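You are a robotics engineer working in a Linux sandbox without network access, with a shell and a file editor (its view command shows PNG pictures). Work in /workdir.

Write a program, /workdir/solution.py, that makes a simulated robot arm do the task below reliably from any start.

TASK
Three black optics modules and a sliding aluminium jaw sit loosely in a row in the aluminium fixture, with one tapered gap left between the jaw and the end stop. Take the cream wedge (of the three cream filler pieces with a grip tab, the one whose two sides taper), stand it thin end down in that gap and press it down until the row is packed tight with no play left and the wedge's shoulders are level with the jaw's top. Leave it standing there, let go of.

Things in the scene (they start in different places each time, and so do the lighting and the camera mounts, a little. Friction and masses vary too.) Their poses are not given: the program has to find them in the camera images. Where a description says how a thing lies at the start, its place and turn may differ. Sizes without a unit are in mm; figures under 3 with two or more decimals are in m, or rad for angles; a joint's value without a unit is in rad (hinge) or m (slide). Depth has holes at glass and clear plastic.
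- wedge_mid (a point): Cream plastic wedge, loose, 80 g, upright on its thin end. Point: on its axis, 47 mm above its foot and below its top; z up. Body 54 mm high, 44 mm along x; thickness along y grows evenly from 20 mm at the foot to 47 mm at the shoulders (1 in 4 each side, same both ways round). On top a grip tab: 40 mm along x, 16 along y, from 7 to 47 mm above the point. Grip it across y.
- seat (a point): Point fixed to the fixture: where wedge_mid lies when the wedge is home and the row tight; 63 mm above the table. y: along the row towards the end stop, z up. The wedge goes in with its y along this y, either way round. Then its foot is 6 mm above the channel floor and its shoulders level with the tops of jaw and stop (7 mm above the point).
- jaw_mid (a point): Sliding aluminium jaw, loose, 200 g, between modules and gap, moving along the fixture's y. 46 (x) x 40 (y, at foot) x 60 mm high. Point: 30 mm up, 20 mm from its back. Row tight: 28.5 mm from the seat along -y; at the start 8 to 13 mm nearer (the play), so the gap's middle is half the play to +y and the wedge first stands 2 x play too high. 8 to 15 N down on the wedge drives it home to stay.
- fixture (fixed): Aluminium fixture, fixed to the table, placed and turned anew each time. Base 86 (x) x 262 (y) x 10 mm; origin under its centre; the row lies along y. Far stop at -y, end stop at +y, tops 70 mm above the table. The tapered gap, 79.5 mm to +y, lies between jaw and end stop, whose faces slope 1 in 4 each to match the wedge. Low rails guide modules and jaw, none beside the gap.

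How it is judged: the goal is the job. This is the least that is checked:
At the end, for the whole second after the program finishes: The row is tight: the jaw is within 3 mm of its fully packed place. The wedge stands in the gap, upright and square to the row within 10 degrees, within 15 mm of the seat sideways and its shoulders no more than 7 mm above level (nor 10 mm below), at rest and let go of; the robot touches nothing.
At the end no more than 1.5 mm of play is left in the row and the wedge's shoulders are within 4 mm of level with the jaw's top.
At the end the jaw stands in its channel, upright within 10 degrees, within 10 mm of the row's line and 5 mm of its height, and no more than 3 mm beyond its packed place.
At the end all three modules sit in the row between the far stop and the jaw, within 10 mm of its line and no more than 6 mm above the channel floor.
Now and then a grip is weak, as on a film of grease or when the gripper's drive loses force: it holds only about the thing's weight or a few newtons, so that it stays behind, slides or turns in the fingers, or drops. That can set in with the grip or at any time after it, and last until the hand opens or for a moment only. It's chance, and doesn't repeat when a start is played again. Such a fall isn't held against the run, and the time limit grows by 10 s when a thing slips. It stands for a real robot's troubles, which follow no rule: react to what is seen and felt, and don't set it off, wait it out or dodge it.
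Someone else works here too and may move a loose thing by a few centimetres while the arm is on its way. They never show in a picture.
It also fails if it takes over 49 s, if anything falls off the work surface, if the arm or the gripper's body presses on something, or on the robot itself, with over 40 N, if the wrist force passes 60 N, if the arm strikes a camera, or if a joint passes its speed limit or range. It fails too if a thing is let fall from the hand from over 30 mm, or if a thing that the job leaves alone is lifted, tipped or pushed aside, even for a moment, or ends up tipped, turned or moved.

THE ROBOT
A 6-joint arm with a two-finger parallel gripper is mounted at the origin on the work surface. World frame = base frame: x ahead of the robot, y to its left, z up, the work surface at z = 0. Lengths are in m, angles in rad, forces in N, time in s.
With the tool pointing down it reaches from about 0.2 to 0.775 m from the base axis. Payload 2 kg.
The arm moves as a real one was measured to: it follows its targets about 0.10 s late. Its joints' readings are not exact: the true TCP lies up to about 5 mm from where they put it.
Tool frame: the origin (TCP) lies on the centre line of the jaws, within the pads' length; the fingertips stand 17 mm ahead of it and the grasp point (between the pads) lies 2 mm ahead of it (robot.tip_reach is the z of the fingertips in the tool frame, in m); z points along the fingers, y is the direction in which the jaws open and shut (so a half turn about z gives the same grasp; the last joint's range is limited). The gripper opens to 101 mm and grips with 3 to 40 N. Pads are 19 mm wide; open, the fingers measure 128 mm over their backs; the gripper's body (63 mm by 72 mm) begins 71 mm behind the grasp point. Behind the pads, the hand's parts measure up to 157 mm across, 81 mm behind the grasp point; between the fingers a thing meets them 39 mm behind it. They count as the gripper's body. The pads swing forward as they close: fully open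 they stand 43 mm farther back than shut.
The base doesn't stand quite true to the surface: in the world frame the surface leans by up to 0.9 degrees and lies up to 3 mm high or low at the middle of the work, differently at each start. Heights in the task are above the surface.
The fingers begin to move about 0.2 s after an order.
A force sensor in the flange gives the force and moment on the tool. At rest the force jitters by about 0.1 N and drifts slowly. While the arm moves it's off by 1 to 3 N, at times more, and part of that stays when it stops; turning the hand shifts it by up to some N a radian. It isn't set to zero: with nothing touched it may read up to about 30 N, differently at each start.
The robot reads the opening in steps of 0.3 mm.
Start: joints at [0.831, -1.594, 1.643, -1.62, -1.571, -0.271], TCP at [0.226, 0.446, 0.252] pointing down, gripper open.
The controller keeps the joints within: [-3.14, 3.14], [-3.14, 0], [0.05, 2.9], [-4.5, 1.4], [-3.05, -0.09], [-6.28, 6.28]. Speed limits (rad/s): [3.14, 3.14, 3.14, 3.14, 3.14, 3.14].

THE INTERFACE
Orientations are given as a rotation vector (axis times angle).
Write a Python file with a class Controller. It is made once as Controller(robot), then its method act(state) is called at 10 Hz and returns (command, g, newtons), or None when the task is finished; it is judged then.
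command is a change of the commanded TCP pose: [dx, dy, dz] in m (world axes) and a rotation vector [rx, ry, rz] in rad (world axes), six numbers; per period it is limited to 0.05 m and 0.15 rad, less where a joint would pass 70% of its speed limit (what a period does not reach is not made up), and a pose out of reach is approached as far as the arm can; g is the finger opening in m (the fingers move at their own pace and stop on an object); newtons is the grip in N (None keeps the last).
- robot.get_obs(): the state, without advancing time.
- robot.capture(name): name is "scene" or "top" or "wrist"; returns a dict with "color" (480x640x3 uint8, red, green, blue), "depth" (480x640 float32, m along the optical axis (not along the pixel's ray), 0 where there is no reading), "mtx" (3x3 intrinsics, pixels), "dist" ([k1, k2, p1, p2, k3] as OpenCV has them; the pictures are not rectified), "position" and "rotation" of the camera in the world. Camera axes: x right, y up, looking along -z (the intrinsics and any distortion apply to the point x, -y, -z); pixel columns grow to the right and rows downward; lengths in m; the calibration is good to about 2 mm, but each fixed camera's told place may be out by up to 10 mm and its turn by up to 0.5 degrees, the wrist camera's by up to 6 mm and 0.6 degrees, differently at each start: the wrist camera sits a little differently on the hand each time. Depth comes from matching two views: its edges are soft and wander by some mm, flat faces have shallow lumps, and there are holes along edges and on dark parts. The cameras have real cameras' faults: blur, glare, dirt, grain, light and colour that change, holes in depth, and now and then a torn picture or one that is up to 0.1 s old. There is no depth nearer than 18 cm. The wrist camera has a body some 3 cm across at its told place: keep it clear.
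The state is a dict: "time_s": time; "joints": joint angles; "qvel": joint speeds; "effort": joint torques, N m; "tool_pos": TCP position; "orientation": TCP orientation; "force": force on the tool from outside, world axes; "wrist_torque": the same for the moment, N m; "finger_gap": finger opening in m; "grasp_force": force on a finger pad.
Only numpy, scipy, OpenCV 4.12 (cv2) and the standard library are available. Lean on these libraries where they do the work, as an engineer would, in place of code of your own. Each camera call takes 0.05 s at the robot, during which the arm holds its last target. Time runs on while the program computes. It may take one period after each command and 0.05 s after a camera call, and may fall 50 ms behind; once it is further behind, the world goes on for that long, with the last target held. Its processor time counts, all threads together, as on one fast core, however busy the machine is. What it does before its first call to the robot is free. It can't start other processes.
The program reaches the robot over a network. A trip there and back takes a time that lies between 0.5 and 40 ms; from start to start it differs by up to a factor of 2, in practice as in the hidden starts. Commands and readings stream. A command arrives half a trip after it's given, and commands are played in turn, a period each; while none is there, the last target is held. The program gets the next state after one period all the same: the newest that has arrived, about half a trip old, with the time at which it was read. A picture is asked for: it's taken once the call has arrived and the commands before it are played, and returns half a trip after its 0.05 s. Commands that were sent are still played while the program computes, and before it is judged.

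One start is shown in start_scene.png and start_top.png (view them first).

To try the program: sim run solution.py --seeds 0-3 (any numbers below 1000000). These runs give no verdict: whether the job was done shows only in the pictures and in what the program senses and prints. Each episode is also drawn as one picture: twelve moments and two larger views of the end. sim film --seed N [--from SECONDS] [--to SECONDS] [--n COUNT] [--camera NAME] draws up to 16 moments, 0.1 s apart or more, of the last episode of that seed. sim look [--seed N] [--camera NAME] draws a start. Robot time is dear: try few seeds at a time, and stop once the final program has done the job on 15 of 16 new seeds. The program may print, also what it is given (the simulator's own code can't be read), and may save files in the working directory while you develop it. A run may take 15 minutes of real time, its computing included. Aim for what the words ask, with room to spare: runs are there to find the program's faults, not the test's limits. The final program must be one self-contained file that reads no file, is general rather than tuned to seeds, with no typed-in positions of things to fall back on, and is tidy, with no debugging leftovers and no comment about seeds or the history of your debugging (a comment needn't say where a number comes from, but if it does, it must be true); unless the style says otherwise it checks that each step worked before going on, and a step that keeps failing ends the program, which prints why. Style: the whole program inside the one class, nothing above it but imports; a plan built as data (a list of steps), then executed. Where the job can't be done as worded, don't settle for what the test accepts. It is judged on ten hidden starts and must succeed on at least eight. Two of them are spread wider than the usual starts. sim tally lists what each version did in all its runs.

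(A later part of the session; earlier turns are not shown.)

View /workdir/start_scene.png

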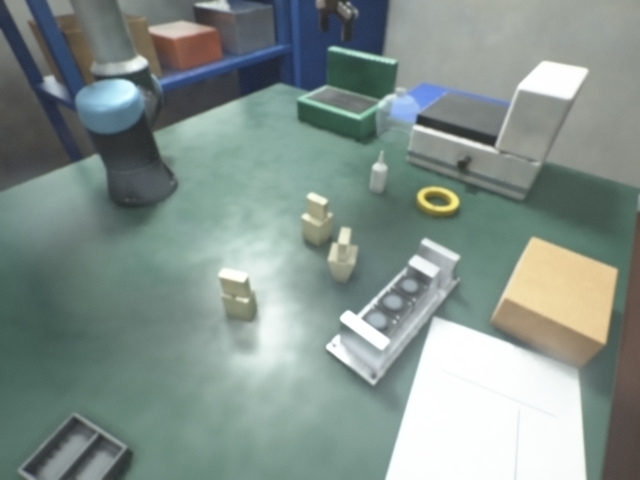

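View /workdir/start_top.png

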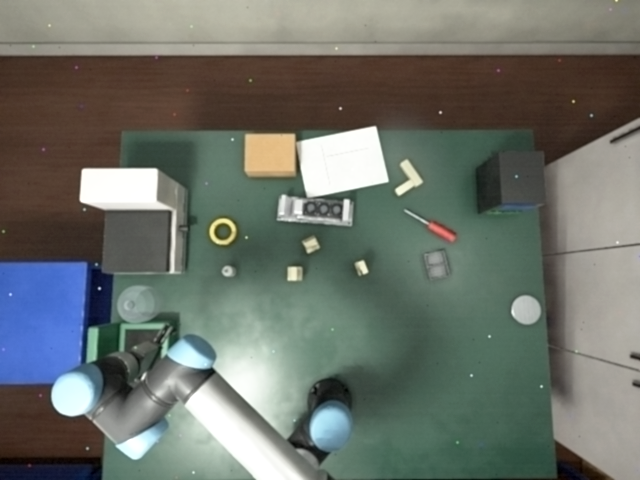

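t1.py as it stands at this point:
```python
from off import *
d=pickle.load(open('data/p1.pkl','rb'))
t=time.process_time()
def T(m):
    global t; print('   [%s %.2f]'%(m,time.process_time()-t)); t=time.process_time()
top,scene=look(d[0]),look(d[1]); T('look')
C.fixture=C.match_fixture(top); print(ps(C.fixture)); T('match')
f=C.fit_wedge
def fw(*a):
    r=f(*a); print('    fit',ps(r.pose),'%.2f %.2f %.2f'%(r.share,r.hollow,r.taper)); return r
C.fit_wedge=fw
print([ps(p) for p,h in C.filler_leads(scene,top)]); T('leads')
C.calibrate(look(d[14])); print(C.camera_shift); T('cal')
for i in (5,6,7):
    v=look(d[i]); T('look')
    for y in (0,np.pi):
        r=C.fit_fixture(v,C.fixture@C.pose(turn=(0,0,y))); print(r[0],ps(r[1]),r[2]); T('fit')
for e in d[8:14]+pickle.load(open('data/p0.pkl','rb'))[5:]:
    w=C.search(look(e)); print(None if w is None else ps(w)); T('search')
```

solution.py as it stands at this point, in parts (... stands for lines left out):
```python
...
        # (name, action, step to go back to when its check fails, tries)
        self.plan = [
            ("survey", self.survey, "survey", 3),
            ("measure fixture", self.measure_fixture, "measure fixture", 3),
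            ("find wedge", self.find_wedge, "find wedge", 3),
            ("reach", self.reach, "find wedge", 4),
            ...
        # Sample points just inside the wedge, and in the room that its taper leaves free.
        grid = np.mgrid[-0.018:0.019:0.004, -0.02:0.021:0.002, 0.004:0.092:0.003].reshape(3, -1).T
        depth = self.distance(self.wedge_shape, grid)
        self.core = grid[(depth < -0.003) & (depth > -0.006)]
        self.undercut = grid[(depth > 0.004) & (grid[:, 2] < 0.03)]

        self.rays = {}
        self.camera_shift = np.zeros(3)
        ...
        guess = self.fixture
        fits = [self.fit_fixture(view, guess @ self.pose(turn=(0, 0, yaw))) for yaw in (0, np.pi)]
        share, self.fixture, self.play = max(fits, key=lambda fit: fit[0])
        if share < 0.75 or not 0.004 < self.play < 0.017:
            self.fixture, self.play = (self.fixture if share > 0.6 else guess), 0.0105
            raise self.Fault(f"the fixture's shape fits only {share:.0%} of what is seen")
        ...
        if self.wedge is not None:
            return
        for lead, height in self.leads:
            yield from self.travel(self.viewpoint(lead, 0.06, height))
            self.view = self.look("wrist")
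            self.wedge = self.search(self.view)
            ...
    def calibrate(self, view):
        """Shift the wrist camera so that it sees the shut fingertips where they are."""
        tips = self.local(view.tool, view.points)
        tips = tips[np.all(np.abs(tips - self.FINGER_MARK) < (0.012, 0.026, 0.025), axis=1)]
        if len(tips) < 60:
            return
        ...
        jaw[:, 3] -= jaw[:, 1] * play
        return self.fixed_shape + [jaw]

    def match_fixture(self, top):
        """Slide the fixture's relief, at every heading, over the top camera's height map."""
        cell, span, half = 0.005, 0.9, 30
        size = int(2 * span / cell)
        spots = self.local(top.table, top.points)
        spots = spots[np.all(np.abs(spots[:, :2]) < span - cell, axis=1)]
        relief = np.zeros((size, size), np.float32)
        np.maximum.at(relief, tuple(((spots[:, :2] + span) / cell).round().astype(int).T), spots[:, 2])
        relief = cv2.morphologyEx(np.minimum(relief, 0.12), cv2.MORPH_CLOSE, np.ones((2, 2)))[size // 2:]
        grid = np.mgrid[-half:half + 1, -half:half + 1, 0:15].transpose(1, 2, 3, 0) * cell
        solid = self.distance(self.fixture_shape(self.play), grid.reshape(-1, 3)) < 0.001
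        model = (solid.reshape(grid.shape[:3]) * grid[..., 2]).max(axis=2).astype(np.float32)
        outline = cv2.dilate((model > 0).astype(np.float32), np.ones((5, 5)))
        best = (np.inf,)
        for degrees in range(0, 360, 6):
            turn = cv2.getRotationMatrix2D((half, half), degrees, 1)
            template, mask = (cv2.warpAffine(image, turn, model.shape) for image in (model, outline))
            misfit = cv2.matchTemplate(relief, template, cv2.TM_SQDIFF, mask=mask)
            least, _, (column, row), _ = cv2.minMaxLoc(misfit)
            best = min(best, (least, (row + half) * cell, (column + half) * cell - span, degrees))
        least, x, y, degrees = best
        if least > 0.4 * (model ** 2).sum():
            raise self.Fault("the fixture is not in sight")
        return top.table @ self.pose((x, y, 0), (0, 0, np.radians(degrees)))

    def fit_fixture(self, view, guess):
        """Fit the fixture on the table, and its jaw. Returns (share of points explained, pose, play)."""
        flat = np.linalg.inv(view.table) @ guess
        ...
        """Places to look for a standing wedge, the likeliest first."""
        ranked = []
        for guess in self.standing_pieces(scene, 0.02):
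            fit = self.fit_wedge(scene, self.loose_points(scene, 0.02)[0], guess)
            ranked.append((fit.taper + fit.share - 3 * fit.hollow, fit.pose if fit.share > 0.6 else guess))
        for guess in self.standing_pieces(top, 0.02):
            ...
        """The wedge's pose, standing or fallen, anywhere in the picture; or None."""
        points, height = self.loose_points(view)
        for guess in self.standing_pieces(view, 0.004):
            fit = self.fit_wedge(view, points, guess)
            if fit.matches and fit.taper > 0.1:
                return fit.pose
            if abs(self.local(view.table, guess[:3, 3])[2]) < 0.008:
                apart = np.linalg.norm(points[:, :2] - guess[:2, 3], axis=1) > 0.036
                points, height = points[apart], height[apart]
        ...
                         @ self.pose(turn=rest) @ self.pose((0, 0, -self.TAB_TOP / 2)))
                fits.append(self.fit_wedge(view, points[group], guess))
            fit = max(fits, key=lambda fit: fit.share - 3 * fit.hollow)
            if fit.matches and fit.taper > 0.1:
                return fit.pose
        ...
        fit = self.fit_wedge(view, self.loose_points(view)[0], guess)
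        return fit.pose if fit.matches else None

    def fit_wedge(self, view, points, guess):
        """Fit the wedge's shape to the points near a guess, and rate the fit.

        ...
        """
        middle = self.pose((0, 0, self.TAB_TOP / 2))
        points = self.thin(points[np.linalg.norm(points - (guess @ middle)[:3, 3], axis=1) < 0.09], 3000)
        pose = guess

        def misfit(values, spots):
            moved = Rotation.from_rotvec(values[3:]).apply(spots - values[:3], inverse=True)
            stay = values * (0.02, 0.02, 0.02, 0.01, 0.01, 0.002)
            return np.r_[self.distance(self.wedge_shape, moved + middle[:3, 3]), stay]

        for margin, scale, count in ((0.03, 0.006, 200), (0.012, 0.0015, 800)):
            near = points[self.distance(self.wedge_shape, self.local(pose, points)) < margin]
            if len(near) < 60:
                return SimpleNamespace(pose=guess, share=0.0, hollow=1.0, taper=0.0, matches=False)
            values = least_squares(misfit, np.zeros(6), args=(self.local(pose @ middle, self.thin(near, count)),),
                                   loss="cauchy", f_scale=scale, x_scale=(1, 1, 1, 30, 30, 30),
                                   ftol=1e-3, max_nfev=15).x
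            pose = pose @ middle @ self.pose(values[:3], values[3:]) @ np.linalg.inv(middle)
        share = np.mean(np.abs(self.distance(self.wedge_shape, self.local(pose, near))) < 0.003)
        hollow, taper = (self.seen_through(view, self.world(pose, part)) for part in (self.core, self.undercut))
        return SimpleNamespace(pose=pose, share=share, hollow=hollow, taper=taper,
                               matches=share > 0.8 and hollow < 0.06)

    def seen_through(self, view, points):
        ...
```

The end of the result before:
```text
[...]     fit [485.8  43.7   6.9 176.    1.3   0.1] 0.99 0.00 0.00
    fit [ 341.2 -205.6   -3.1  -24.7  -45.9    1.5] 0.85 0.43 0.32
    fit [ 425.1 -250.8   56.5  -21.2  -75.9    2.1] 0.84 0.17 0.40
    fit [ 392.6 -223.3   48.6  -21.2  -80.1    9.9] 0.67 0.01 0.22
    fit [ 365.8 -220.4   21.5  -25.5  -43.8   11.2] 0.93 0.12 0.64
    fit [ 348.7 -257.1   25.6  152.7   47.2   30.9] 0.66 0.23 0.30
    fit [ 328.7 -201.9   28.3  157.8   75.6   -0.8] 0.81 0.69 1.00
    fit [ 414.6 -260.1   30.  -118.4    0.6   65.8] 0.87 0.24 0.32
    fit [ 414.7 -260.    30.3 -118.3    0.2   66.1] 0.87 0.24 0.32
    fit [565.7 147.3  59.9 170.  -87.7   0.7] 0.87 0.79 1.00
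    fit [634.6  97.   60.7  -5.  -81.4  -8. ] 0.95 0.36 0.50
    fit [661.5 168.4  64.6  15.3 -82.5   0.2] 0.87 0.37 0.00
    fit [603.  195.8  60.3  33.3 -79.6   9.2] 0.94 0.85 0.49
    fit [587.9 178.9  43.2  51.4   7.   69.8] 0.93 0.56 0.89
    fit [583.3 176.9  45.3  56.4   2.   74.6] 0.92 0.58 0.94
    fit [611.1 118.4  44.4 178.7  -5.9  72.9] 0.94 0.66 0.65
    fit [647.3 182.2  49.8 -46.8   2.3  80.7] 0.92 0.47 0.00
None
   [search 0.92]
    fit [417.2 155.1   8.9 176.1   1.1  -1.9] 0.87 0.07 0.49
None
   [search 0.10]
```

```bash
cd /workdir; python3 - <<'E'
s=open('solution.py').read()
def rep(a,b,n=1):
    global s
    assert s.count(a)>=1,a
    s=s.replace(a,b)
a=s.index("    def match_fixture"); b=s.index("    def fit_fixture")
s=s[:a]+'''    def match_fixture(self, top):
        """Slide the fixture's relief, at every heading, over the top camera's height map."""
        cell, half = 0.005, 110
        middle = top.table @ self.pose((0.45, 0, 0))
        spots = self.local(middle, top.points)
        spots = spots[np.all(np.abs(spots[:, :2]) < half * cell, axis=1)]
        relief = np.zeros((2 * half + 1,) * 2, np.float32)
        np.maximum.at(relief, tuple((spots[:, :2] / cell + half).round().astype(int).T), spots[:, 2])
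        relief = cv2.morphologyEx(np.minimum(relief, 0.12), cv2.MORPH_CLOSE, np.ones((3, 3)))
        grid = np.mgrid[-10:11, -28:29, 0:15].transpose(1, 2, 3, 0) * cell
        solid = self.distance(self.fixture_shape(self.play), grid.reshape(-1, 3)) < 0.001
        model = (solid.reshape(grid.shape[:3]) * grid[..., 2]).max(axis=2).astype(np.float32)
        best = (np.inf,)
        for degrees in range(0, 360, 5):
            turned = cv2.warpAffine(relief, cv2.getRotationMatrix2D((half, half), -degrees, 1), relief.shape)
            least, _, (column, row), _ = cv2.minMaxLoc(cv2.matchTemplate(turned, model, cv2.TM_SQDIFF))
            best = min(best, (least, degrees, (row + 10 - half) * cell, (column + 28 - half) * cell))
        least, degrees, x, y = best
        if least > 0.4 * (model ** 2).sum():
            raise self.Fault("the fixture is not in sight")
        return middle @ self.pose(turn=(0, 0, np.radians(degrees))) @ self.pose((x, y, 0))

'''+s[b:]
rep('''        self.core = grid[(depth < -0.003) & (depth > -0.006)]
        self.undercut = grid[(depth > 0.004) & (grid[:, 2] < 0.03)]
''','''        x, y, z = grid[(depth < -0.003) & (depth > -0.006)].T
        self.core = [np.c_[x, y, z][part] for part in (y > 0.013, y < -0.013, z < 0.03, z > self.SHOULDER)]
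        self.undercut = grid[(depth > 0.004) & (grid[:, 2] < 0.03) & (np.abs(grid[:, 0]) > 0.012)]
''')
rep('''        hollow, taper = (self.seen_through(view, self.world(pose, part)) for part in (self.core, self.undercut))
''','''        hollow = max(self.seen_through(view, self.world(pose, part)) for part in self.core)
        taper = self.seen_through(view, self.world(pose, self.undercut))
''')
rep("hollow < 0.06","hollow < 0.15")
rep("fit.taper > 0.1:","fit.taper > 0.15:")
rep('''        pose = guess

        def misfit(values, spots):
            moved = Rotation.from_rotvec(values[3:]).apply(spots - values[:3], inverse=True)
            stay = values * (0.02, 0.02, 0.02, 0.01, 0.01, 0.002)
            return np.r_[self.distance(self.wedge_shape, moved + middle[:3, 3]), stay]
''','''        pose = guess
        free = [0, 1, 2, 5] if upright else [0, 1, 2, 3, 4, 5]

        def moved(values):
            change = np.zeros(6)
            change[free] = values
            return middle @ self.pose(change[:3], change[3:] * 30) @ self.pose(-middle[:3, 3])

        def misfit(values, spots):
            return np.r_[self.distance(self.wedge_shape, self.local(moved(values), spots)), 0.05 * values]
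''')
rep('''            values = least_squares(misfit, np.zeros(6), args=(self.local(pose @ middle, self.thin(near, count)),),
                                   loss="cauchy", f_scale=scale, x_scale=(1, 1, 1, 30, 30, 30),
                                   ftol=1e-3, max_nfev=15).x
            pose = pose @ middle @ self.pose(values[:3], values[3:]) @ np.linalg.inv(middle)
''','''            spots = self.local(pose, self.thin(near, count))
            pose = pose @ moved(least_squares(misfit, np.zeros(len(free)), args=(spots,), loss="cauchy",
                                              f_scale=scale, x_scale=0.01, ftol=1e-3, max_nfev=15).x)
''')
rep("def fit_wedge(self, view, points, guess):","def fit_wedge(self, view, points, guess, upright=False):")
rep("self.loose_points(scene, 0.02)[0], guess)","self.loose_points(scene, 0.02)[0], guess, upright=True)")
rep('''            fit = self.fit_wedge(view, points, guess)
''','''            on_table = abs(self.local(view.table, guess[:3, 3])[2]) < 0.006
            fit = self.fit_wedge(view, points, guess, upright=on_table)
''')
rep("if abs(self.local(view.table, guess[:3, 3])[2]) < 0.008:","if on_table:")
rep("(0.012, 0.026, 0.025)","(0.012, 0.026, 0.018)")
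rep("share < 0.75","share < 0.8")
rep("self.viewpoint(lead, 0.06, height)","self.viewpoint(lead, 0.075, height)")
open('solution.py','w').write(s)
E
sed -i 's/def fw(\*a)/def fw(*a,**k)/; s/r=f(\*a)/r=f(*a,**k)/' t1.py
OMP_NUM_THREADS=1 python3 t1.py
cat > devtail.py <<'E'

import pickle, os, time
_Base=Controller
class Controller(_Base):
    def __init__(s, robot):
        super().__init__(robot)
        s.log=[]; s.shots=[]; s.step=''; s.fn='data/r%03d.pkl'%len(os.listdir('data')); print(s.fn)
        cap=robot.capture
        class Rb:
            def capture(_,n):
                c=cap(n); s.shots.append((n,c,s.state,s.step,s.camera_shift.copy(),s.fixture,s.wedge,s.held,s.play)); return c
        s.robot=Rb()
        def wrap(n,a):
            def g():
                s.step=n; t=s.state['time_s']
                yield from a()
                s.ts.append('%s %.1f'%(n,s.state['time_s']))
                if n=='measure fixture': print('fix',s.ps(s.fixture),'play %.1f'%(s.play*1e3),'shift',(s.camera_shift*1e3).round(1))
                if n=='reach' and not s.grasp.straight: print('grasp',s.grasp.width,s.unpack(s.target).round(2))
                if n in('lift','carry'): print(n,'held',s.ps(s.grasp.pose@s.held))
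            return g
        s.ts=[]
        s.plan=[(n,wrap(n,a),b,t) for n,a,b,t in s.plan]
    def ps(s,T): return np.r_[T[:3,3]*1000,np.degrees([np.arctan2(T[1,0],T[0,0]),np.arcsin(T[2,0]),np.arcsin(T[2,1])])].round(1).tolist()
    def fit_wedge(s,*a,**k):
        r=super().fit_wedge(*a,**k); s.log.append(('fit',s.step,s.ps(r.pose),round(r.share,2),round(r.hollow,2),round(r.taper,2))); return r
    def hook(s,out): return out
    def act(s,st):
        out=s.hook(super().act(st))
        s.log.append(('st',s.step,st,s.target,out))
        if out is None or (st['time_s']>47.5 and not hasattr(s,'saved')):
            s.saved=1
            print(', '.join(s.ts)); pickle.dump((s.shots,s.log),open(s.fn,'wb'))
        return out
E
cat solution.py devtail.py > dev.py; sim run dev.py --seeds 1
```

```text
   [look 0.61]
[651.4 136.8  -5.9  15.   -0.7   0.6]
   [match 0.29]
    fit [ 388.8 -245.9   -2.5   63.7   -0.1    0.6] 1.00 0.00 0.48
    fit [421.6 147.1  -1.6  -3.5  -0.6   0.2] 0.80 0.67 0.32
    fit [493.   37.4  -2.8 176.8   0.6  -0.2] 0.82 0.00 0.00
[array([ 388.8, -245.9,   -2.5,   63.7,   -0.1,    0.6]), array([218.5, 661.6, -11.6, 142.8,   0.9,   0.2]), array([493. ,  37.4,  -2.8, 176.8,   0.6,  -0.2]), array([421.6, 147.1,  -1.6,  -3.5,  -0.6,   0.2])]
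   [leads 0.18]
[0.0017 0.0034 0.003 ]
   [cal 0.25]
   [look 0.06]
0.9392226148409893 [653.1 126.8  -7.9  15.7  -1.1   0.4] 0.010027628177576357
   [fit 0.04]
0.67773851590106 [ 651.9  131.2   -7.8 -163.6    1.1   -0.4] 0.02899613338926515
   [fit 0.09]
   [look 0.05]
0.927960057061341 [653.5 126.5  -7.7  15.7  -1.1   0.4] 0.00983686734697757
   [fit 0.04]
0.6776034236804565 [ 652.2  130.9   -7.5 -163.7    1.1   -0.4] 0.026937165248570046
   [fit 0.08]
   [look 0.05]
0.9521094640820981 [653.3 126.2  -7.2  15.7  -1.1   0.4] 0.010074362278429316
   [fit 0.04]
0.709806157354618 [ 651.9  131.2   -7.1 -163.5    1.1   -0.4] 0.013500241874789681
   [fit 0.04]
    fit [ 384.6 -243.9   -3.2   64.2   -0.4    1.1] 1.00 0.00 0.43
[ 384.6 -243.9   -3.2   64.2   -0.4    1.1]
   [search 0.13]
    fit [ 385.2 -243.3   -3.    63.3   -0.3    1.1] 1.00 0.00 0.15
[ 385.2 -243.3   -3.    63.3   -0.3    1.1]
   [search 0.09]
    fit [ 384.9 -243.    -3.    64.5   -0.3    1.1] 1.00 0.00 0.15
[ 384.9 -243.    -3.    64.5   -0.3    1.1]
   [search 0.09]
    fit [ 382.9 -242.1   -2.9   64.2   -0.3    1.1] 1.00 0.00 0.16
[ 382.9 -242.1   -2.9   64.2   -0.3    1.1]
   [search 0.09]
    fit [ 385.4 -243.3   -3.    64.4   -0.3    1.1] 1.00 0.00 0.13
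None
   [search 0.08]
    fit [ 385.4 -243.3   -2.9   63.8   -0.3    1.1] 1.00 0.00 0.14
None
   [search 0.06]
    fit [414.1 148.2  -4.1 177.4   1.2   0. ] 1.00 1.00 0.81
    fit [487.   41.3  -5.9 178.    1.2  -0. ] 0.95 0.00 0.00
    fit [644.8 -11.   35.4  75.7 -85.5   2.9] 0.97 0.80 0.97
    fit [ 687.3  -32.3   38.1 -163.7  -87.7    2.3] 0.82 1.00 1.00
    fit [ 719.    49.7   36.2 -178.2  -86.6   -1.8] 0.96 0.45 0.29
    fit [660.4  68.9  39.7 151.8 -87.4  -1.9] 0.82 0.61 0.59
    fit [646.3  43.7  53.   55.2   2.   71.7] 0.87 0.54 0.68
    fit [651.3  16.5  38.2 -75.9  77.1 -12.8] 0.98 0.42 0.68
    fit [ 686.5  -32.3   37.4 -165.9    2.5   87.5] 0.80 0.99 1.00
    fit [ 698.6   -0.2   11.  -132.3   -0.3   45. ] 0.69 0.71 0.49
None
   [search 0.63]
    fit [ 381.4 -241.4   -4.8   62.2   -0.3    1.2] 1.00 0.00 0.47
[ 381.4 -241.4   -4.8   62.2   -0.3    1.2]
   [search 0.10]
    fit [414.6 152.4  -3.1 175.8   1.2  -0.2] 0.92 0.98 0.68
    fit [486.2  43.9  -5.1 175.9   1.2  -0.2] 0.99 0.00 0.00
    fit [ 368.9 -273.6   33.8  -27.8  -67.7  -22.2] 0.71 0.90 0.03
    fit [ 406.9 -277.9   45.9  -12.5  -68.5  -15.6] 0.70 0.57 0.00
    fit [ 393.1 -223.5   36.4  -23.8  -77.4   12.6] 0.67 0.02 0.35
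    fit [ 365.9 -220.4    9.5  -25.5  -44.    11.1] 0.93 0.29 0.73
    fit [ 382.6 -243.1   -4.4   63.3   -0.4    1.1] 1.00 0.00 0.51
    fit [ 361.4 -255.7   -4.7  161.9   20.4   31.5] 0.63 0.61 0.16
    fit [ 414.9 -260.2   18.1 -118.4    0.6   66. ] 0.87 0.71 0.32
    fit [ 415.  -260.1   18.6 -118.4   -0.    66.4] 0.87 0.73 0.32
[ 382.6 -243.1   -4.4   63.3   -0.4    1.1]
   [search 0.74]
    fit [414.3 153.2  -3.1 175.3   1.2  -0.2] 0.85 0.94 0.50
None
   [search 0.11]
seed 1: ran (22.34 s, 0.22 s of it while the program computed)
  peaks (forces smoothed over 0.04 s; joint_speed as a share of its limit): {'wrist_N': 21.02, 'joint_speed': 0.22}
  printed:
    data/r002.pkl
    fix [653.8, 126.2, -8.6, 15.7, -1.1, 0.4] play 10.0 shift [1.7 3.7 3.7]
    lift held [-0.4, -0.2, -0.0, -0.3, -0.1, -0.2]
    carry held [-0.3, -1.3, -0.0, 0.4, -0.0, -0.7]
    Wedge: +0.3 mm from level, +0.4 mm across, 1.4 deg askew.
    21.0 s: the wedge is home.
    survey 0.1, measure fixture 2.7, find wedge 6.0, reach 8.7, grip 9.5, lift 10.1, carry 15.1, press 19.1, let go 20.3, inspect 21.0
seed 1 drawn, picture: /workdir/pics/film_3_1.png
1 run
```

View /workdir/pics/film_3_1.png

```bash
cd /workdir; cat > lg.py <<'E'
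import sys,pickle,numpy as np
np.set_printoptions(precision=1,suppress=True,linewidth=200,floatmode='fixed')
shots,log=pickle.load(open('data/r%03d.pkl'%int(sys.argv[1]),'rb'))
t0,t1=(float(sys.argv[2]),float(sys.argv[3])) if len(sys.argv)>2 else (0,0)
t=0
for e in log:
    if e[0]=='fit':
        if t1==0 or t0<=t<=t1: print('   %.1f'%t,e)
    else:
        st=e[2]; t=st['time_s']
        if t0<=t<=t1: print('%.2f'%t,e[1],st['tool_pos']*1e3,'cmd',e[3][:3,3]*1e3,'F',st['force'],'T',st['wrist_torque']*100,'gap %.1f gf %.1f'%(st['finger_gap']*1e3,st['grasp_force']))
E
python3 lg.py 2; python3 lg.py 2 8 21
```

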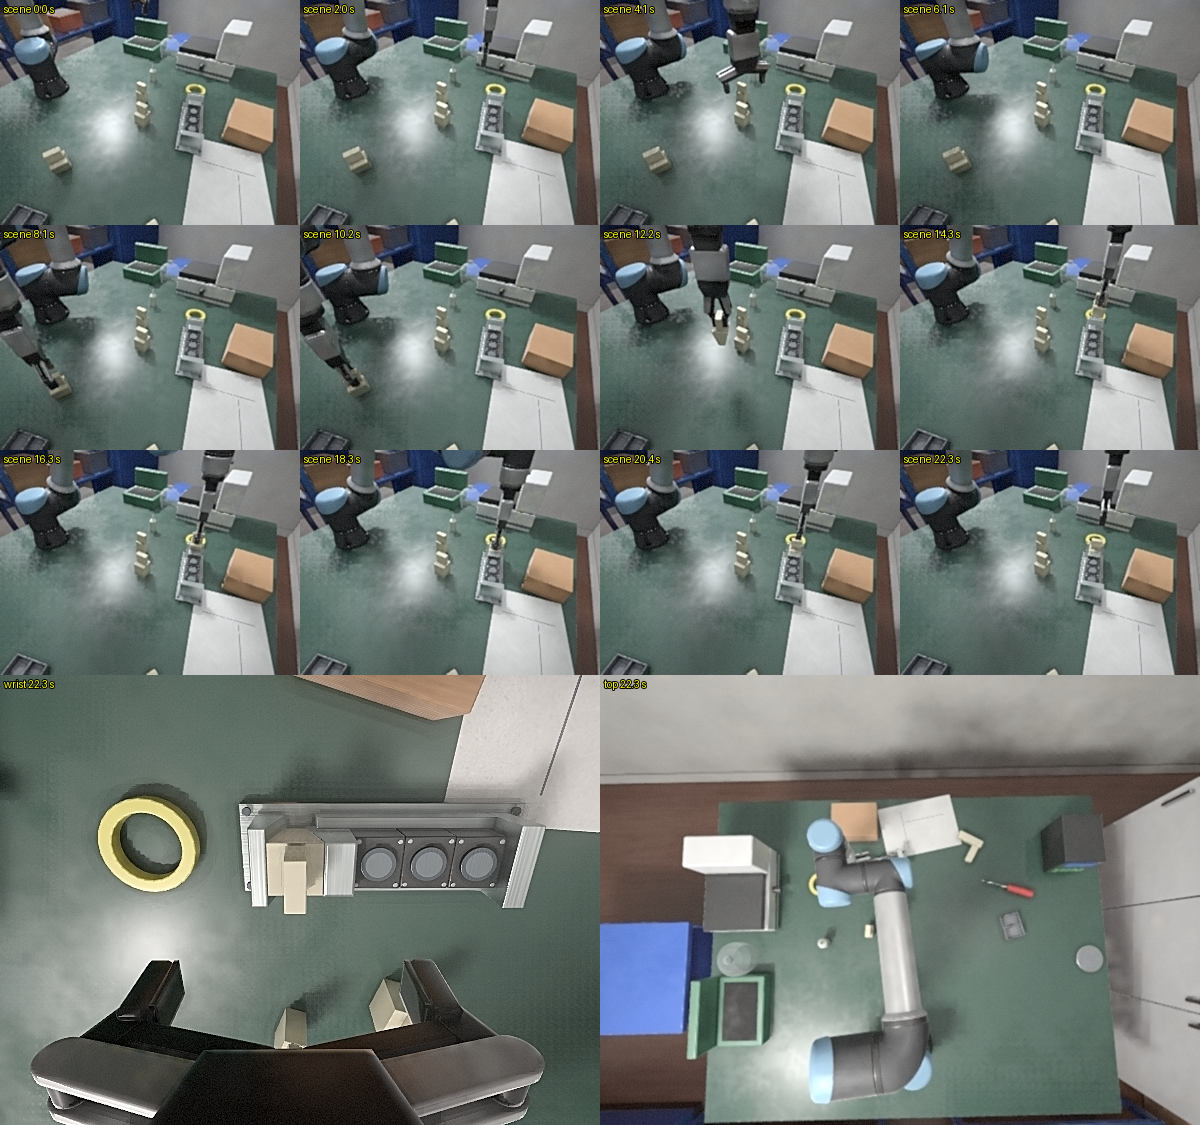

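```text
0.00 survey [225.9 446.1 252.0] cmd [225.9 446.1 252.0] F [ 0.6 -4.5 -2.0] T [-3.8  2.6 -5.6] gap 100.8 gf 0.0
   0.0 ('fit', 'survey', [380.2, 321.3, 1.5, 113.0, 0.4, 0.5], np.float64(0.79), np.float64(0.42), np.float64(0.76))
   0.0 ('fit', 'survey', [388.9, -245.6, -2.5, 63.5, -0.1, 0.6], np.float64(1.0), np.float64(0.0), np.float64(0.5))
   0.0 ('fit', 'survey', [422.4, 147.4, -1.6, 173.9, 0.6, -0.1], np.float64(0.82), np.float64(0.65), np.float64(0.34))
   0.0 ('fit', 'survey', [493.0, 38.1, -2.9, 175.0, 0.6, -0.2], np.float64(0.81), np.float64(0.0), np.float64(0.0))
   5.9 ('fit', 'find wedge', [388.4, -239.7, -3.3, 63.4, -0.0, 0.7], np.float64(1.0), np.float64(0.0), np.float64(0.4))
   7.3 ('fit', 'reach', [385.9, -239.5, -3.6, 63.8, -0.1, 0.9], np.float64(1.0), np.float64(0.0), np.float64(0.2))
   8.6 ('fit', 'reach', [387.2, -240.6, -3.4, 64.1, -0.2, 0.8], np.float64(1.0), np.float64(0.0), np.float64(0.27))
   10.0 ('fit', 'lift', [385.9, -239.9, 11.3, 63.5, -0.2, 0.7], np.float64(1.0), np.float64(0.0), np.float64(0.33))
   14.3 ('fit', 'carry', [632.5, 208.5, 92.8, -163.6, 1.2, -0.9], np.float64(1.0), np.float64(0.0), np.float64(0.34))
   20.9 ('fit', 'inspect', [632.6, 202.4, 8.4, 15.7, -1.4, -1.0], np.float64(1.0), np.float64(0.0), np.float64(0.0))
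8.03 reach [ 387.6 -240.1  103.7] cmd [ 387.3 -240.0   86.2] F [-3.8  1.5 -1.6] T [ 2.4 -3.9 -5.4] gap 55.9 gf 0.0
8.13 reach [ 387.5 -240.1   94.7] cmd [ 387.2 -239.9   78.8] F [-3.0  1.3 -1.7] T [ 3.0 -4.2 -5.2] gap 55.9 gf 0.0
8.23 reach [ 387.3 -240.0   86.3] cmd [ 387.1 -239.9   73.8] F [-3.6  1.6 -2.4] T [ 2.6 -3.4 -5.4] gap 55.9 gf 0.0
8.33 reach [ 387.2 -239.9   79.2] cmd [ 387.1 -239.9   71.9] F [-3.4  0.8 -1.9] T [ 3.8 -4.0 -5.6] gap 55.9 gf 0.0
8.43 reach [ 387.1 -239.9   74.4] cmd [ 387.1 -239.9   71.9] F [-3.3  1.3 -2.3] T [ 4.1 -2.5 -5.8] gap 55.9 gf 0.0
8.53 reach [ 387.0 -239.8   72.3] cmd [ 387.1 -239.9   71.9] F [-3.6  1.0 -1.8] T [ 3.1 -3.1 -3.9] gap 55.9 gf 0.0
8.63 reach [ 387.1 -239.9   71.9] cmd [ 387.1 -239.9   71.9] F [-3.6  1.1 -1.5] T [ 2.0 -2.7 -5.7] gap 55.9 gf 0.0
   8.6 ('fit', 'reach', [387.2, -240.6, -3.4, 64.1, -0.2, 0.8], np.float64(1.0), np.float64(0.0), np.float64(0.27))
8.73 grip [ 387.1 -239.9   71.9] cmd [ 387.1 -239.9   71.9] F [-3.4  1.0 -1.8] T [ 2.8 -2.0 -5.6] gap 55.9 gf 0.0
8.88 grip [ 387.1 -239.9   71.9] cmd [ 387.1 -239.9   71.9] F [-3.6  1.1 -1.6] T [ 1.7 -2.7 -6.9] gap 55.9 gf 0.0
8.98 grip [ 387.1 -239.9   71.9] cmd [ 387.1 -239.9   71.9] F [-3.6  1.2 -1.6] T [ 2.8 -2.5 -4.6] gap 55.9 gf 0.0
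9.08 grip [ 387.1 -239.9   71.9] cmd [ 387.1 -239.9   71.9] F [-3.5  1.0 -1.9] T [ 2.1 -3.8 -5.5] gap 44.6 gf 0.0
9.18 grip [ 387.1 -239.9   71.9] cmd [ 387.1 -239.9   71.9] F [-3.3  1.0 -1.7] T [ 2.8 -2.7 -4.6] gap 32.0 gf 0.0
9.28 grip [ 387.1 -239.9   71.9] cmd [ 387.1 -239.9   71.9] F [-3.4  1.2 -1.8] T [ 2.8 -3.7 -4.8] gap 19.4 gf 0.0
9.38 grip [ 387.2 -240.0   72.0] cmd [ 387.1 -239.9   71.9] F [-3.7  1.0  0.7] T [ 6.5  0.3 -5.7] gap 15.2 gf 35.0
9.48 lift [ 387.2 -240.0   72.1] cmd [ 387.1 -239.9   75.8] F [-3.5  1.3  0.8] T [ 8.1 -0.1 -6.2] gap 15.2 gf 35.0
9.58 lift [ 387.0 -239.8   72.7] cmd [ 387.1 -239.9   83.0] F [-3.7  1.4 -2.7] T [ 5.0 -2.5 -5.3] gap 15.2 gf 34.5
9.68 lift [ 387.0 -239.8   76.5] cmd [ 387.1 -239.9   86.9] F [-3.0  0.8 -3.2] T [ 4.1 -3.1 -5.0] gap 15.2 gf 34.5
9.78 lift [ 387.1 -239.9   82.5] cmd [ 387.1 -239.9   86.9] F [-3.5  0.5 -2.3] T [ 3.2 -4.5 -5.1] gap 15.2 gf 34.5
9.88 lift [ 387.2 -240.0   86.1] cmd [ 387.1 -239.9   86.9] F [-3.5  0.8 -2.7] T [ 3.6 -4.2 -5.7] gap 15.2 gf 34.5
9.98 lift [ 387.1 -239.9   86.8] cmd [ 387.1 -239.9   86.9] F [-3.6  1.1 -3.2] T [ 4.0 -4.2 -5.7] gap 15.2 gf 34.5
   10.0 ('fit', 'lift', [385.9, -239.9, 11.3, 63.5, -0.2, 0.7], np.float64(1.0), np.float64(0.0), np.float64(0.33))
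10.08 carry [ 387.1 -239.9   86.8] cmd [ 387.1 -239.9   92.9] F [-3.3  0.8 -3.1] T [ 4.3 -2.9 -6.6] gap 15.2 gf 34.5
10.23 carry [ 386.9 -239.7   88.0] cmd [ 387.1 -239.9  108.3] F [-3.5  0.8 -3.3] T [ 4.3 -3.9 -6.0] gap 15.2 gf 34.5
10.33 carry [ 386.9 -239.7   94.9] cmd [ 387.1 -239.9  129.4] F [-2.9  0.6 -4.3] T [ 5.2 -2.6 -4.8] gap 15.2 gf 34.5
10.43 carry [ 387.0 -239.8  109.8] cmd [ 387.1 -239.9  152.5] F [-3.3  1.1 -2.8] T [ 4.2 -3.7 -5.5] gap 15.2 gf 34.5
10.53 carry [ 387.2 -240.0  130.2] cmd [ 387.1 -239.9  173.6] F [-3.4  0.5 -4.0] T [ 3.3 -3.7 -6.4] gap 15.2 gf 34.5
10.63 carry [ 387.3 -240.1  152.4] cmd [ 387.1 -239.9  189.0] F [-3.1  0.8 -3.7] T [ 3.5 -4.2 -4.9] gap 15.2 gf 34.5
10.73 carry [ 387.3 -240.2  172.8] cmd [ 387.1 -239.9  195.0] F [-3.7  0.8 -2.7] T [ 2.9 -4.7 -5.5] gap 15.2 gf 34.5
10.83 carry [ 387.3 -240.2  187.3] cmd [ 387.9 -238.3  195.0] F [-3.9  1.8 -1.9] T [ 3.5 -3.5 -6.2] gap 15.2 gf 34.5
10.93 carry [ 387.4 -239.7  193.7] cmd [ 390.5 -233.8  195.0] F [-3.5  0.7 -2.3] T [ 0.1 -2.8 -5.2] gap 15.2 gf 34.5
11.03 carry [ 388.4 -237.7  194.8] cmd [ 394.5 -226.5  195.0] F [-3.8  0.6 -2.5] T [-0.9 -1.3 -6.1] gap 15.2 gf 34.5
11.13 carry [ 390.9 -233.1  194.9] cmd [ 399.9 -216.7  195.0] F [-3.8  0.5 -3.0] T [-1.5 -0.3 -5.7] gap 15.2 gf 34.5
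11.23 carry [ 394.9 -225.8  194.9] cmd [ 406.6 -204.6  195.0] F [-4.0  0.7 -2.5] T [-2.2  0.8 -5.7] gap 15.2 gf 34.5
11.33 carry [ 400.3 -216.0  194.9] cmd [ 414.5 -190.4  195.0] F [-4.0  1.4 -2.6] T [-1.0 -1.4 -5.2] gap 15.2 gf 34.5
11.43 carry [ 407.1 -203.9  194.9] cmd [ 423.3 -174.3  195.0] F [-4.8 -0.5 -3.7] T [-1.2 -1.2 -5.4] gap 15.2 gf 34.5
11.53 carry [ 414.9 -189.7  194.9] cmd [ 433.1 -156.6  195.0] F [-4.3 -1.2 -2.8] T [ 0.2 -2.3 -6.8] gap 15.2 gf 34.5
11.63 carry [ 423.9 -173.7  194.9] cmd [ 443.7 -137.4  195.0] F [-5.4 -0.6 -2.8] T [ 0.5 -0.8 -6.5] gap 15.2 gf 34.5
11.73 carry [ 433.7 -156.0  194.9] cmd [ 455.0 -117.0  195.0] F [-4.2 -1.3 -2.9] T [ 1.0 -1.2 -6.8] gap 15.2 gf 34.5
11.83 carry [ 444.3 -136.9  195.0] cmd [466.8 -95.7 195.0] F [-4.5 -1.0 -1.4] T [ 0.7 -0.3 -7.3] gap 15.2 gf 34.5
11.93 carry [ 455.5 -116.6  195.0] cmd [479.0 -73.5 195.0] F [-4.1 -1.5 -1.7] T [ 0.7  0.7 -7.4] gap 15.2 gf 34.5
12.03 carry [467.3 -95.3 195.0] cmd [491.6 -50.8 195.0] F [-3.7 -1.8 -2.6] T [ 1.5 -0.1 -8.2] gap 15.2 gf 34.5
12.13 carry [479.6 -73.2 195.0] cmd [504.3 -27.8 195.0] F [-4.6 -1.5 -3.5] T [ 2.5 -0.2 -8.0] gap 15.2 gf 34.5
12.23 carry [492.1 -50.6 195.0] cmd [517.1  -4.7 195.0] F [-5.1 -1.0 -2.4] T [ 2.5  0.7 -9.1] gap 15.2 gf 34.5
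12.33 carry [504.7 -27.6 195.0] cmd [529.8  18.3 195.0] F [-3.6 -3.5 -3.0] T [ 2.5 -0.1 -9.4] gap 15.2 gf 34.5
12.43 carry [517.5  -4.6 195.0] cmd [542.3  41.0 195.0] F [-4.5 -4.0 -2.4] T [  0.8   1.3 -10.4] gap 15.2 gf 34.5
12.53 carry [530.2  18.4 195.0] cmd [554.5  63.1 195.0] F [-4.8 -3.7 -2.1] T [ 2.7  0.8 -8.8] gap 15.2 gf 34.5
12.63 carry [542.7  41.0 195.0] cmd [566.4  84.5 195.0] F [-4.4 -3.6 -1.5] T [ 1.3  0.6 -9.6] gap 15.2 gf 34.5
12.73 carry [554.9  63.1 195.0] cmd [577.6 104.9 195.0] F [-4.3 -4.7 -1.5] T [ 2.5 -0.4 -8.6] gap 15.2 gf 34.5
12.83 carry [566.6  84.4 195.0] cmd [588.2 124.0 195.0] F [-3.2 -4.1 -2.6] T [ 2.5  0.4 -8.7] gap 15.2 gf 34.5
12.93 carry [577.8 104.8 195.0] cmd [598.0 141.8 195.0] F [-2.2 -3.8 -1.9] T [ 2.2  0.4 -8.3] gap 15.2 gf 34.5
13.03 carry [588.3 123.9 195.0] cmd [606.9 157.8 195.0] F [-3.6 -4.4 -1.9] T [ 2.4  0.2 -8.7] gap 15.2 gf 34.5
13.13 carry [598.1 141.6 195.0] cmd [614.7 172.1 195.0] F [-2.5 -3.5 -1.5] T [ 2.3 -0.5 -9.6] gap 15.2 gf 34.5
13.23 carry [606.9 157.6 195.0] cmd [621.4 184.2 195.0] F [-1.3 -4.6 -2.6] T [ 1.5  0.1 -9.3] gap 15.2 gf 34.5
13.33 carry [614.7 171.8 194.9] cmd [626.9 194.0 195.0] F [-1.7 -4.6 -3.0] T [ 3.2 -0.9 -9.5] gap 15.2 gf 34.5
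13.43 carry [621.3 183.8 194.9] cmd [630.9 201.3 195.0] F [-2.7 -4.8 -2.9] T [ 3.9 -1.6 -8.1] gap 15.2 gf 34.5
13.53 carry [626.6 193.6 194.9] cmd [633.4 205.8 195.0] F [-2.3 -4.8 -3.1] T [ 3.7 -0.1 -8.8] gap 15.2 gf 34.5
13.63 carry [630.6 200.8 194.8] cmd [634.3 207.4 195.0] F [-1.8 -5.3 -3.1] T [ 4.2 -1.4 -8.5] gap 15.2 gf 34.5
13.73 carry [633.0 205.2 194.9] cmd [634.3 207.4 190.9] F [-1.9 -4.6 -3.0] T [ 4.1 -2.4 -7.1] gap 15.2 gf 34.5
13.83 carry [634.1 207.0 194.1] cmd [634.3 207.4 181.7] F [-1.3 -5.1 -2.8] T [ 0.9 -0.5 -8.0] gap 15.2 gf 34.5
13.93 carry [634.3 207.3 189.6] cmd [634.3 207.4 172.6] F [-2.0 -4.8 -2.1] T [-1.0  0.6 -7.8] gap 15.2 gf 34.5
14.03 carry [634.3 207.4 181.4] cmd [634.3 207.4 168.5] F [-1.9 -5.1 -2.6] T [-1.9  1.0 -8.2] gap 15.2 gf 34.5
14.13 carry [634.1 207.3 173.3] cmd [634.3 207.4 168.5] F [-1.9 -5.0 -3.2] T [-1.7  0.8 -8.6] gap 15.2 gf 34.5
14.23 carry [634.1 207.3 169.2] cmd [634.3 207.4 168.5] F [-1.8 -5.0 -2.7] T [-0.9  1.1 -7.1] gap 15.2 gf 34.5
14.33 carry [634.2 207.3 168.4] cmd [634.3 207.4 168.5] F [-1.9 -5.3 -2.7] T [-1.6  0.3 -7.4] gap 15.2 gf 34.5
   14.3 ('fit', 'carry', [632.5, 208.5, 92.8, -163.6, 1.2, -0.9], np.float64(1.0), np.float64(0.0), np.float64(0.34))
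14.43 carry [634.2 207.4 168.4] cmd [634.2 207.2 164.6] F [-2.0 -5.0 -2.8] T [-1.3  0.4 -7.7] gap 15.2 gf 34.5
14.58 carry [634.3 207.3 167.7] cmd [634.1 207.0 157.4] F [-2.2 -4.6 -2.4] T [-0.9  0.3 -8.3] gap 15.2 gf 34.5
14.68 carry [634.3 207.2 163.7] cmd [634.1 206.8 153.5] F [-1.7 -5.0 -2.2] T [-0.4  0.1 -8.3] gap 15.2 gf 34.5
14.78 carry [634.1 207.0 157.7] cmd [634.1 206.8 153.5] F [-1.7 -5.3 -3.0] T [ 0.2  1.2 -7.7] gap 15.2 gf 34.5
14.88 carry [634.0 206.8 154.1] cmd [634.1 206.8 153.5] F [-1.8 -4.8 -2.8] T [ 1.0  1.5 -8.2] gap 15.2 gf 34.5
14.98 carry [634.0 206.8 153.5] cmd [634.1 206.8 153.5] F [-2.0 -4.6 -2.5] T [-0.1  0.9 -8.7] gap 15.2 gf 34.5
15.08 press [634.0 206.8 153.4] cmd [634.1 206.8 151.9] F [-2.1 -5.0 -2.5] T [-1.0 -0.1 -8.7] gap 15.2 gf 34.5
15.18 press [634.1 206.8 153.1] cmd [634.0 206.8 147.6] F [-2.1 -5.0 -2.6] T [ 0.5  0.3 -8.2] gap 15.2 gf 34.5
15.28 press [634.1 206.8 151.2] cmd [633.8 206.8 141.5] F [-2.1 -4.7 -2.7] T [ 0.3  0.3 -7.9] gap 15.2 gf 34.5
15.38 press [634.0 206.8 147.0] cmd [633.7 206.8 134.5] F [-1.4 -5.5 -2.1] T [-0.7  0.9 -6.9] gap 15.2 gf 34.5
15.48 press [633.8 206.8 141.1] cmd [633.5 206.9 127.5] F [-1.9 -5.4 -2.2] T [-1.2  0.9 -9.0] gap 15.2 gf 34.5
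15.58 press [633.7 206.8 134.3] cmd [633.4 206.9 121.5] F [-2.4 -5.5 -3.0] T [-0.2  0.0 -8.5] gap 15.2 gf 34.5
15.68 press [633.5 206.8 127.5] cmd [633.3 206.9 117.2] F [-2.1 -4.5 -3.2] T [ 0.0  1.1 -7.6] gap 15.2 gf 34.5
15.78 press [633.3 206.9 121.6] cmd [633.3 206.9 115.5] F [-2.1 -4.9 -3.6] T [ 1.7  1.3 -8.9] gap 15.2 gf 34.5
15.88 press [633.2 206.9 117.5] cmd [633.3 206.9 114.0] F [-2.3 -5.0 -2.8] T [-1.9  0.3 -8.2] gap 15.2 gf 34.5
15.98 press [633.2 206.9 115.4] cmd [633.2 206.9 112.5] F [-2.1 -5.1 -2.6] T [ 1.3  0.3 -8.5] gap 15.2 gf 34.5
16.08 press [633.2 206.9 113.9] cmd [633.2 206.9 111.0] F [-2.1 -5.5 -2.7] T [-0.2  0.2 -9.1] gap 15.2 gf 34.5
16.18 press [633.2 206.9 112.4] cmd [633.2 206.9 109.5] F [-2.3 -4.8 -2.5] T [ 0.6  1.4 -9.4] gap 15.2 gf 34.5
16.28 press [633.1 206.9 110.9] cmd [633.1 206.9 108.0] F [-2.0 -4.8 -2.8] T [ 0.7  0.7 -7.7] gap 15.2 gf 34.5
16.38 press [633.1 206.9 109.4] cmd [633.1 206.9 106.5] F [-1.8 -5.1 -2.6] T [ 0.7  0.8 -8.6] gap 15.2 gf 34.5
16.48 press [633.1 206.9 107.9] cmd [633.1 206.9 105.0] F [-2.2 -5.3 -2.6] T [ 0.2  1.6 -8.2] gap 15.2 gf 34.5
16.58 press [633.0 207.0 106.4] cmd [633.0 206.9 103.5] F [-2.2 -4.2 -2.1] T [29.3  8.2 -8.7] gap 15.2 gf 34.6
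16.68 press [633.0 207.0 104.9] cmd [633.1 206.5 102.0] F [-2.2 -4.2 -1.7] T [30.2  8.0 -8.7] gap 15.2 gf 34.6
16.78 press [633.0 206.9 103.4] cmd [633.2 206.2 100.5] F [-2.3 -4.3 -2.2] T [30.0  8.9 -9.5] gap 15.2 gf 34.6
16.88 press [633.1 206.6 101.9] cmd [633.3 205.8  99.0] F [-2.1 -4.3 -2.1] T [30.4  8.1 -8.3] gap 15.2 gf 34.6
16.98 press [633.1 206.3 100.4] cmd [633.3 205.5  97.5] F [-2.4 -4.5 -1.7] T [27.2  8.4 -8.6] gap 15.2 gf 34.6
17.08 press [633.2 205.9  98.9] cmd [633.4 205.1  96.0] F [-2.2 -4.5 -2.0] T [25.7  7.7 -8.7] gap 15.2 gf 34.6
17.18 press [633.3 205.6  97.4] cmd [633.5 204.7  94.5] F [-2.2 -3.9 -1.9] T [24.6  8.0 -7.1] gap 15.2 gf 34.6
17.28 press [633.4 205.2  96.0] cmd [633.5 204.4  93.0] F [-1.8 -4.3 -1.3] T [26.1  9.2 -7.1] gap 15.2 gf 34.7
17.38 press [633.4 204.9  94.5] cmd [633.6 204.0  91.5] F [-2.0 -4.2 -2.0] T [24.3  8.3 -7.1] gap 15.2 gf 34.7
17.48 press [633.5 204.5  93.0] cmd [633.7 203.7  90.0] F [-1.8 -4.2 -1.5] T [23.0  7.8 -7.1] gap 15.2 gf 34.7
17.58 press [633.6 204.1  91.5] cmd [633.7 203.3  88.5] F [-1.8 -4.3 -1.4] T [21.3  7.9 -7.0] gap 15.2 gf 34.7
17.68 press [633.7 203.8  90.0] cmd [633.8 203.2  87.9] F [-2.4 -4.4 -1.5] T [18.9  8.5 -7.1] gap 15.2 gf 34.7
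17.78 press [633.7 203.4  88.7] cmd [633.8 203.0  87.3] F [-1.9 -4.0 -1.0] T [18.4  8.1 -4.9] gap 15.2 gf 34.8
17.88 press [633.8 203.3  88.0] cmd [633.8 202.9  86.7] F [-1.8 -4.2 -0.2] T [21.3 10.0 -5.6] gap 15.2 gf 34.8
17.98 press [633.8 203.1  87.4] cmd [633.9 202.7  86.1] F [-2.2 -4.3 -0.7] T [20.1 10.6 -5.5] gap 15.2 gf 34.8
18.08 press [633.9 203.0  86.8] cmd [633.9 202.6  85.5] F [-1.9 -4.4 -0.6] T [20.0  8.7 -5.5] gap 15.2 gf 34.8
18.18 press [633.9 202.8  86.2] cmd [633.9 202.5  84.9] F [-2.1 -4.5  0.2] T [23.1 11.8 -4.9] gap 15.2 gf 34.9
18.28 press [633.9 202.7  85.6] cmd [633.9 202.3  84.3] F [-1.9 -4.6  0.3] T [23.8 11.0 -6.1] gap 15.2 gf 34.9
18.38 press [634.0 202.6  85.0] cmd [634.0 202.2  83.7] F [-2.2 -4.4  0.2] T [23.7 10.6 -6.0] gap 15.2 gf 34.9
18.48 press [634.0 202.4  84.5] cmd [634.0 202.1  83.1] F [-2.9 -4.7  2.7] T [29.4 37.5 -2.3] gap 15.2 gf 35.2
18.58 press [634.2 202.4  84.2] cmd [634.0 202.1  82.5] F [-3.9 -4.9  7.0] T [35.6 90.1  0.8] gap 15.2 gf 35.6
18.68 press [634.3 202.4  84.0] cmd [634.0 202.1  82.2] F [-4.9 -4.9 11.8] T [ 34.5 132.9   1.3] gap 15.2 gf 36.2
18.78 press [634.4 202.4  83.9] cmd [634.0 202.1  82.0] F [-6.9 -5.2 15.6] T [ 16.7 184.5  -0.1] gap 15.2 gf 36.8
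18.88 press [634.5 202.4  83.8] cmd [634.0 202.1  82.0] F [-7.6 -5.5 17.5] T [ 10.2 215.8  -1.5] gap 15.2 gf 37.1
18.98 press [634.5 202.4  83.8] cmd [634.0 202.1  82.1] F [-8.1 -5.7 18.1] T [  6.8 229.0  -3.0] gap 15.2 gf 37.2
19.08 let go [634.5 202.4  83.8] cmd [634.0 202.1  82.1] F [-8.0 -5.6 18.4] T [  7.5 229.2   0.1] gap 15.2 gf 37.2
19.18 let go [634.5 202.4  83.8] cmd [634.0 202.1  82.1] F [-8.0 -5.8 18.1] T [  7.6 225.2  -1.6] gap 15.2 gf 37.2
19.28 let go [634.5 202.4  83.8] cmd [634.0 202.1  82.1] F [-8.0 -5.6 18.0] T [  6.4 226.3  -1.3] gap 15.2 gf 37.2
19.38 let go [634.0 202.1  82.3] cmd [634.0 202.1  82.1] F [-1.6 -5.1 -1.9] T [-0.0  2.0 -9.1] gap 26.5 gf 0.0
19.48 let go [633.9 202.1  82.1] cmd [634.0 202.1  82.1] F [-1.7 -5.4 -1.8] T [-1.9  1.8 -8.7] gap 39.1 gf 0.0
19.58 let go [634.0 202.1  82.1] cmd [634.0 202.1  82.1] F [-1.7 -5.2 -1.6] T [ 0.6  2.3 -9.2] gap 52.0 gf 0.0
19.68 let go [634.0 202.1  82.1] cmd [634.0 202.1  82.1] F [-1.9 -5.2 -2.0] T [-0.2  1.7 -8.6] gap 55.9 gf 0.0
19.78 let go [634.0 202.1  82.1] cmd [634.1 202.2  87.8] F [-1.8 -5.2 -1.7] T [-0.4  1.0 -8.5] gap 55.9 gf 0.0
19.88 let go [633.8 202.1  83.1] cmd [634.3 202.3 101.4] F [-1.6 -5.2 -2.6] T [-0.1  1.8 -8.2] gap 55.9 gf 0.0
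19.98 let go [633.8 202.2  89.4] cmd [634.6 202.5 117.7] F [-2.8 -4.9 -2.9] T [-0.8  2.2 -8.8] gap 55.9 gf 0.0
20.08 let go [634.2 202.3 102.2] cmd [634.8 202.6 131.3] F [-2.7 -4.6 -2.4] T [ 0.0  1.8 -8.5] gap 55.9 gf 0.0
20.18 let go [634.7 202.5 117.5] cmd [635.0 202.7 137.0] F [-2.0 -4.9 -1.4] T [-0.4  0.8 -9.5] gap 55.9 gf 0.0
20.28 inspect [635.1 202.6 130.1] cmd [634.6 202.7 143.0] F [-2.2 -4.6 -1.4] T [-0.3  1.1 -8.5] gap 55.9 gf 0.0
20.38 inspect [635.0 202.6 137.1] cmd [633.8 202.7 156.0] F [-1.0 -5.2 -1.8] T [-0.4  1.9 -8.7] gap 55.9 gf 0.0
20.48 inspect [634.4 202.6 144.4] cmd [632.9 202.7 169.1] F [-1.7 -5.1 -3.5] T [-0.2  1.9 -7.7] gap 55.9 gf 0.0
20.58 inspect [633.7 202.7 156.3] cmd [632.6 202.7 175.0] F [-2.3 -6.0 -1.9] T [-1.8  2.8 -9.7] gap 67.5 gf 0.0
20.68 inspect [633.2 202.8 168.0] cmd [632.6 202.7 175.0] F [-2.6 -5.3 -0.6] T [-2.2  6.8 -9.9] gap 80.1 gf 0.0
20.78 inspect [632.8 202.8 174.0] cmd [632.6 202.7 175.0] F [-2.0 -5.5 -1.4] T [-2.4  6.6 -9.9] gap 91.1 gf 0.0
20.88 inspect [632.6 202.7 175.0] cmd [632.6 202.7 175.0] F [-2.0 -5.3 -2.4] T [-0.4  6.7 -8.1] gap 98.8 gf 0.0
   20.9 ('fit', 'inspect', [632.6, 202.4, 8.4, 15.7, -1.4, -1.0], np.float64(1.0), np.float64(0.0), np.float64(0.0))
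20.98 inspect [632.6 202.7 175.0] cmd [632.6 202.7 175.0] F [-1.9 -5.1 -2.2] T [-1.6  4.0 -8.3] gap 100.1 gf 0.0
```

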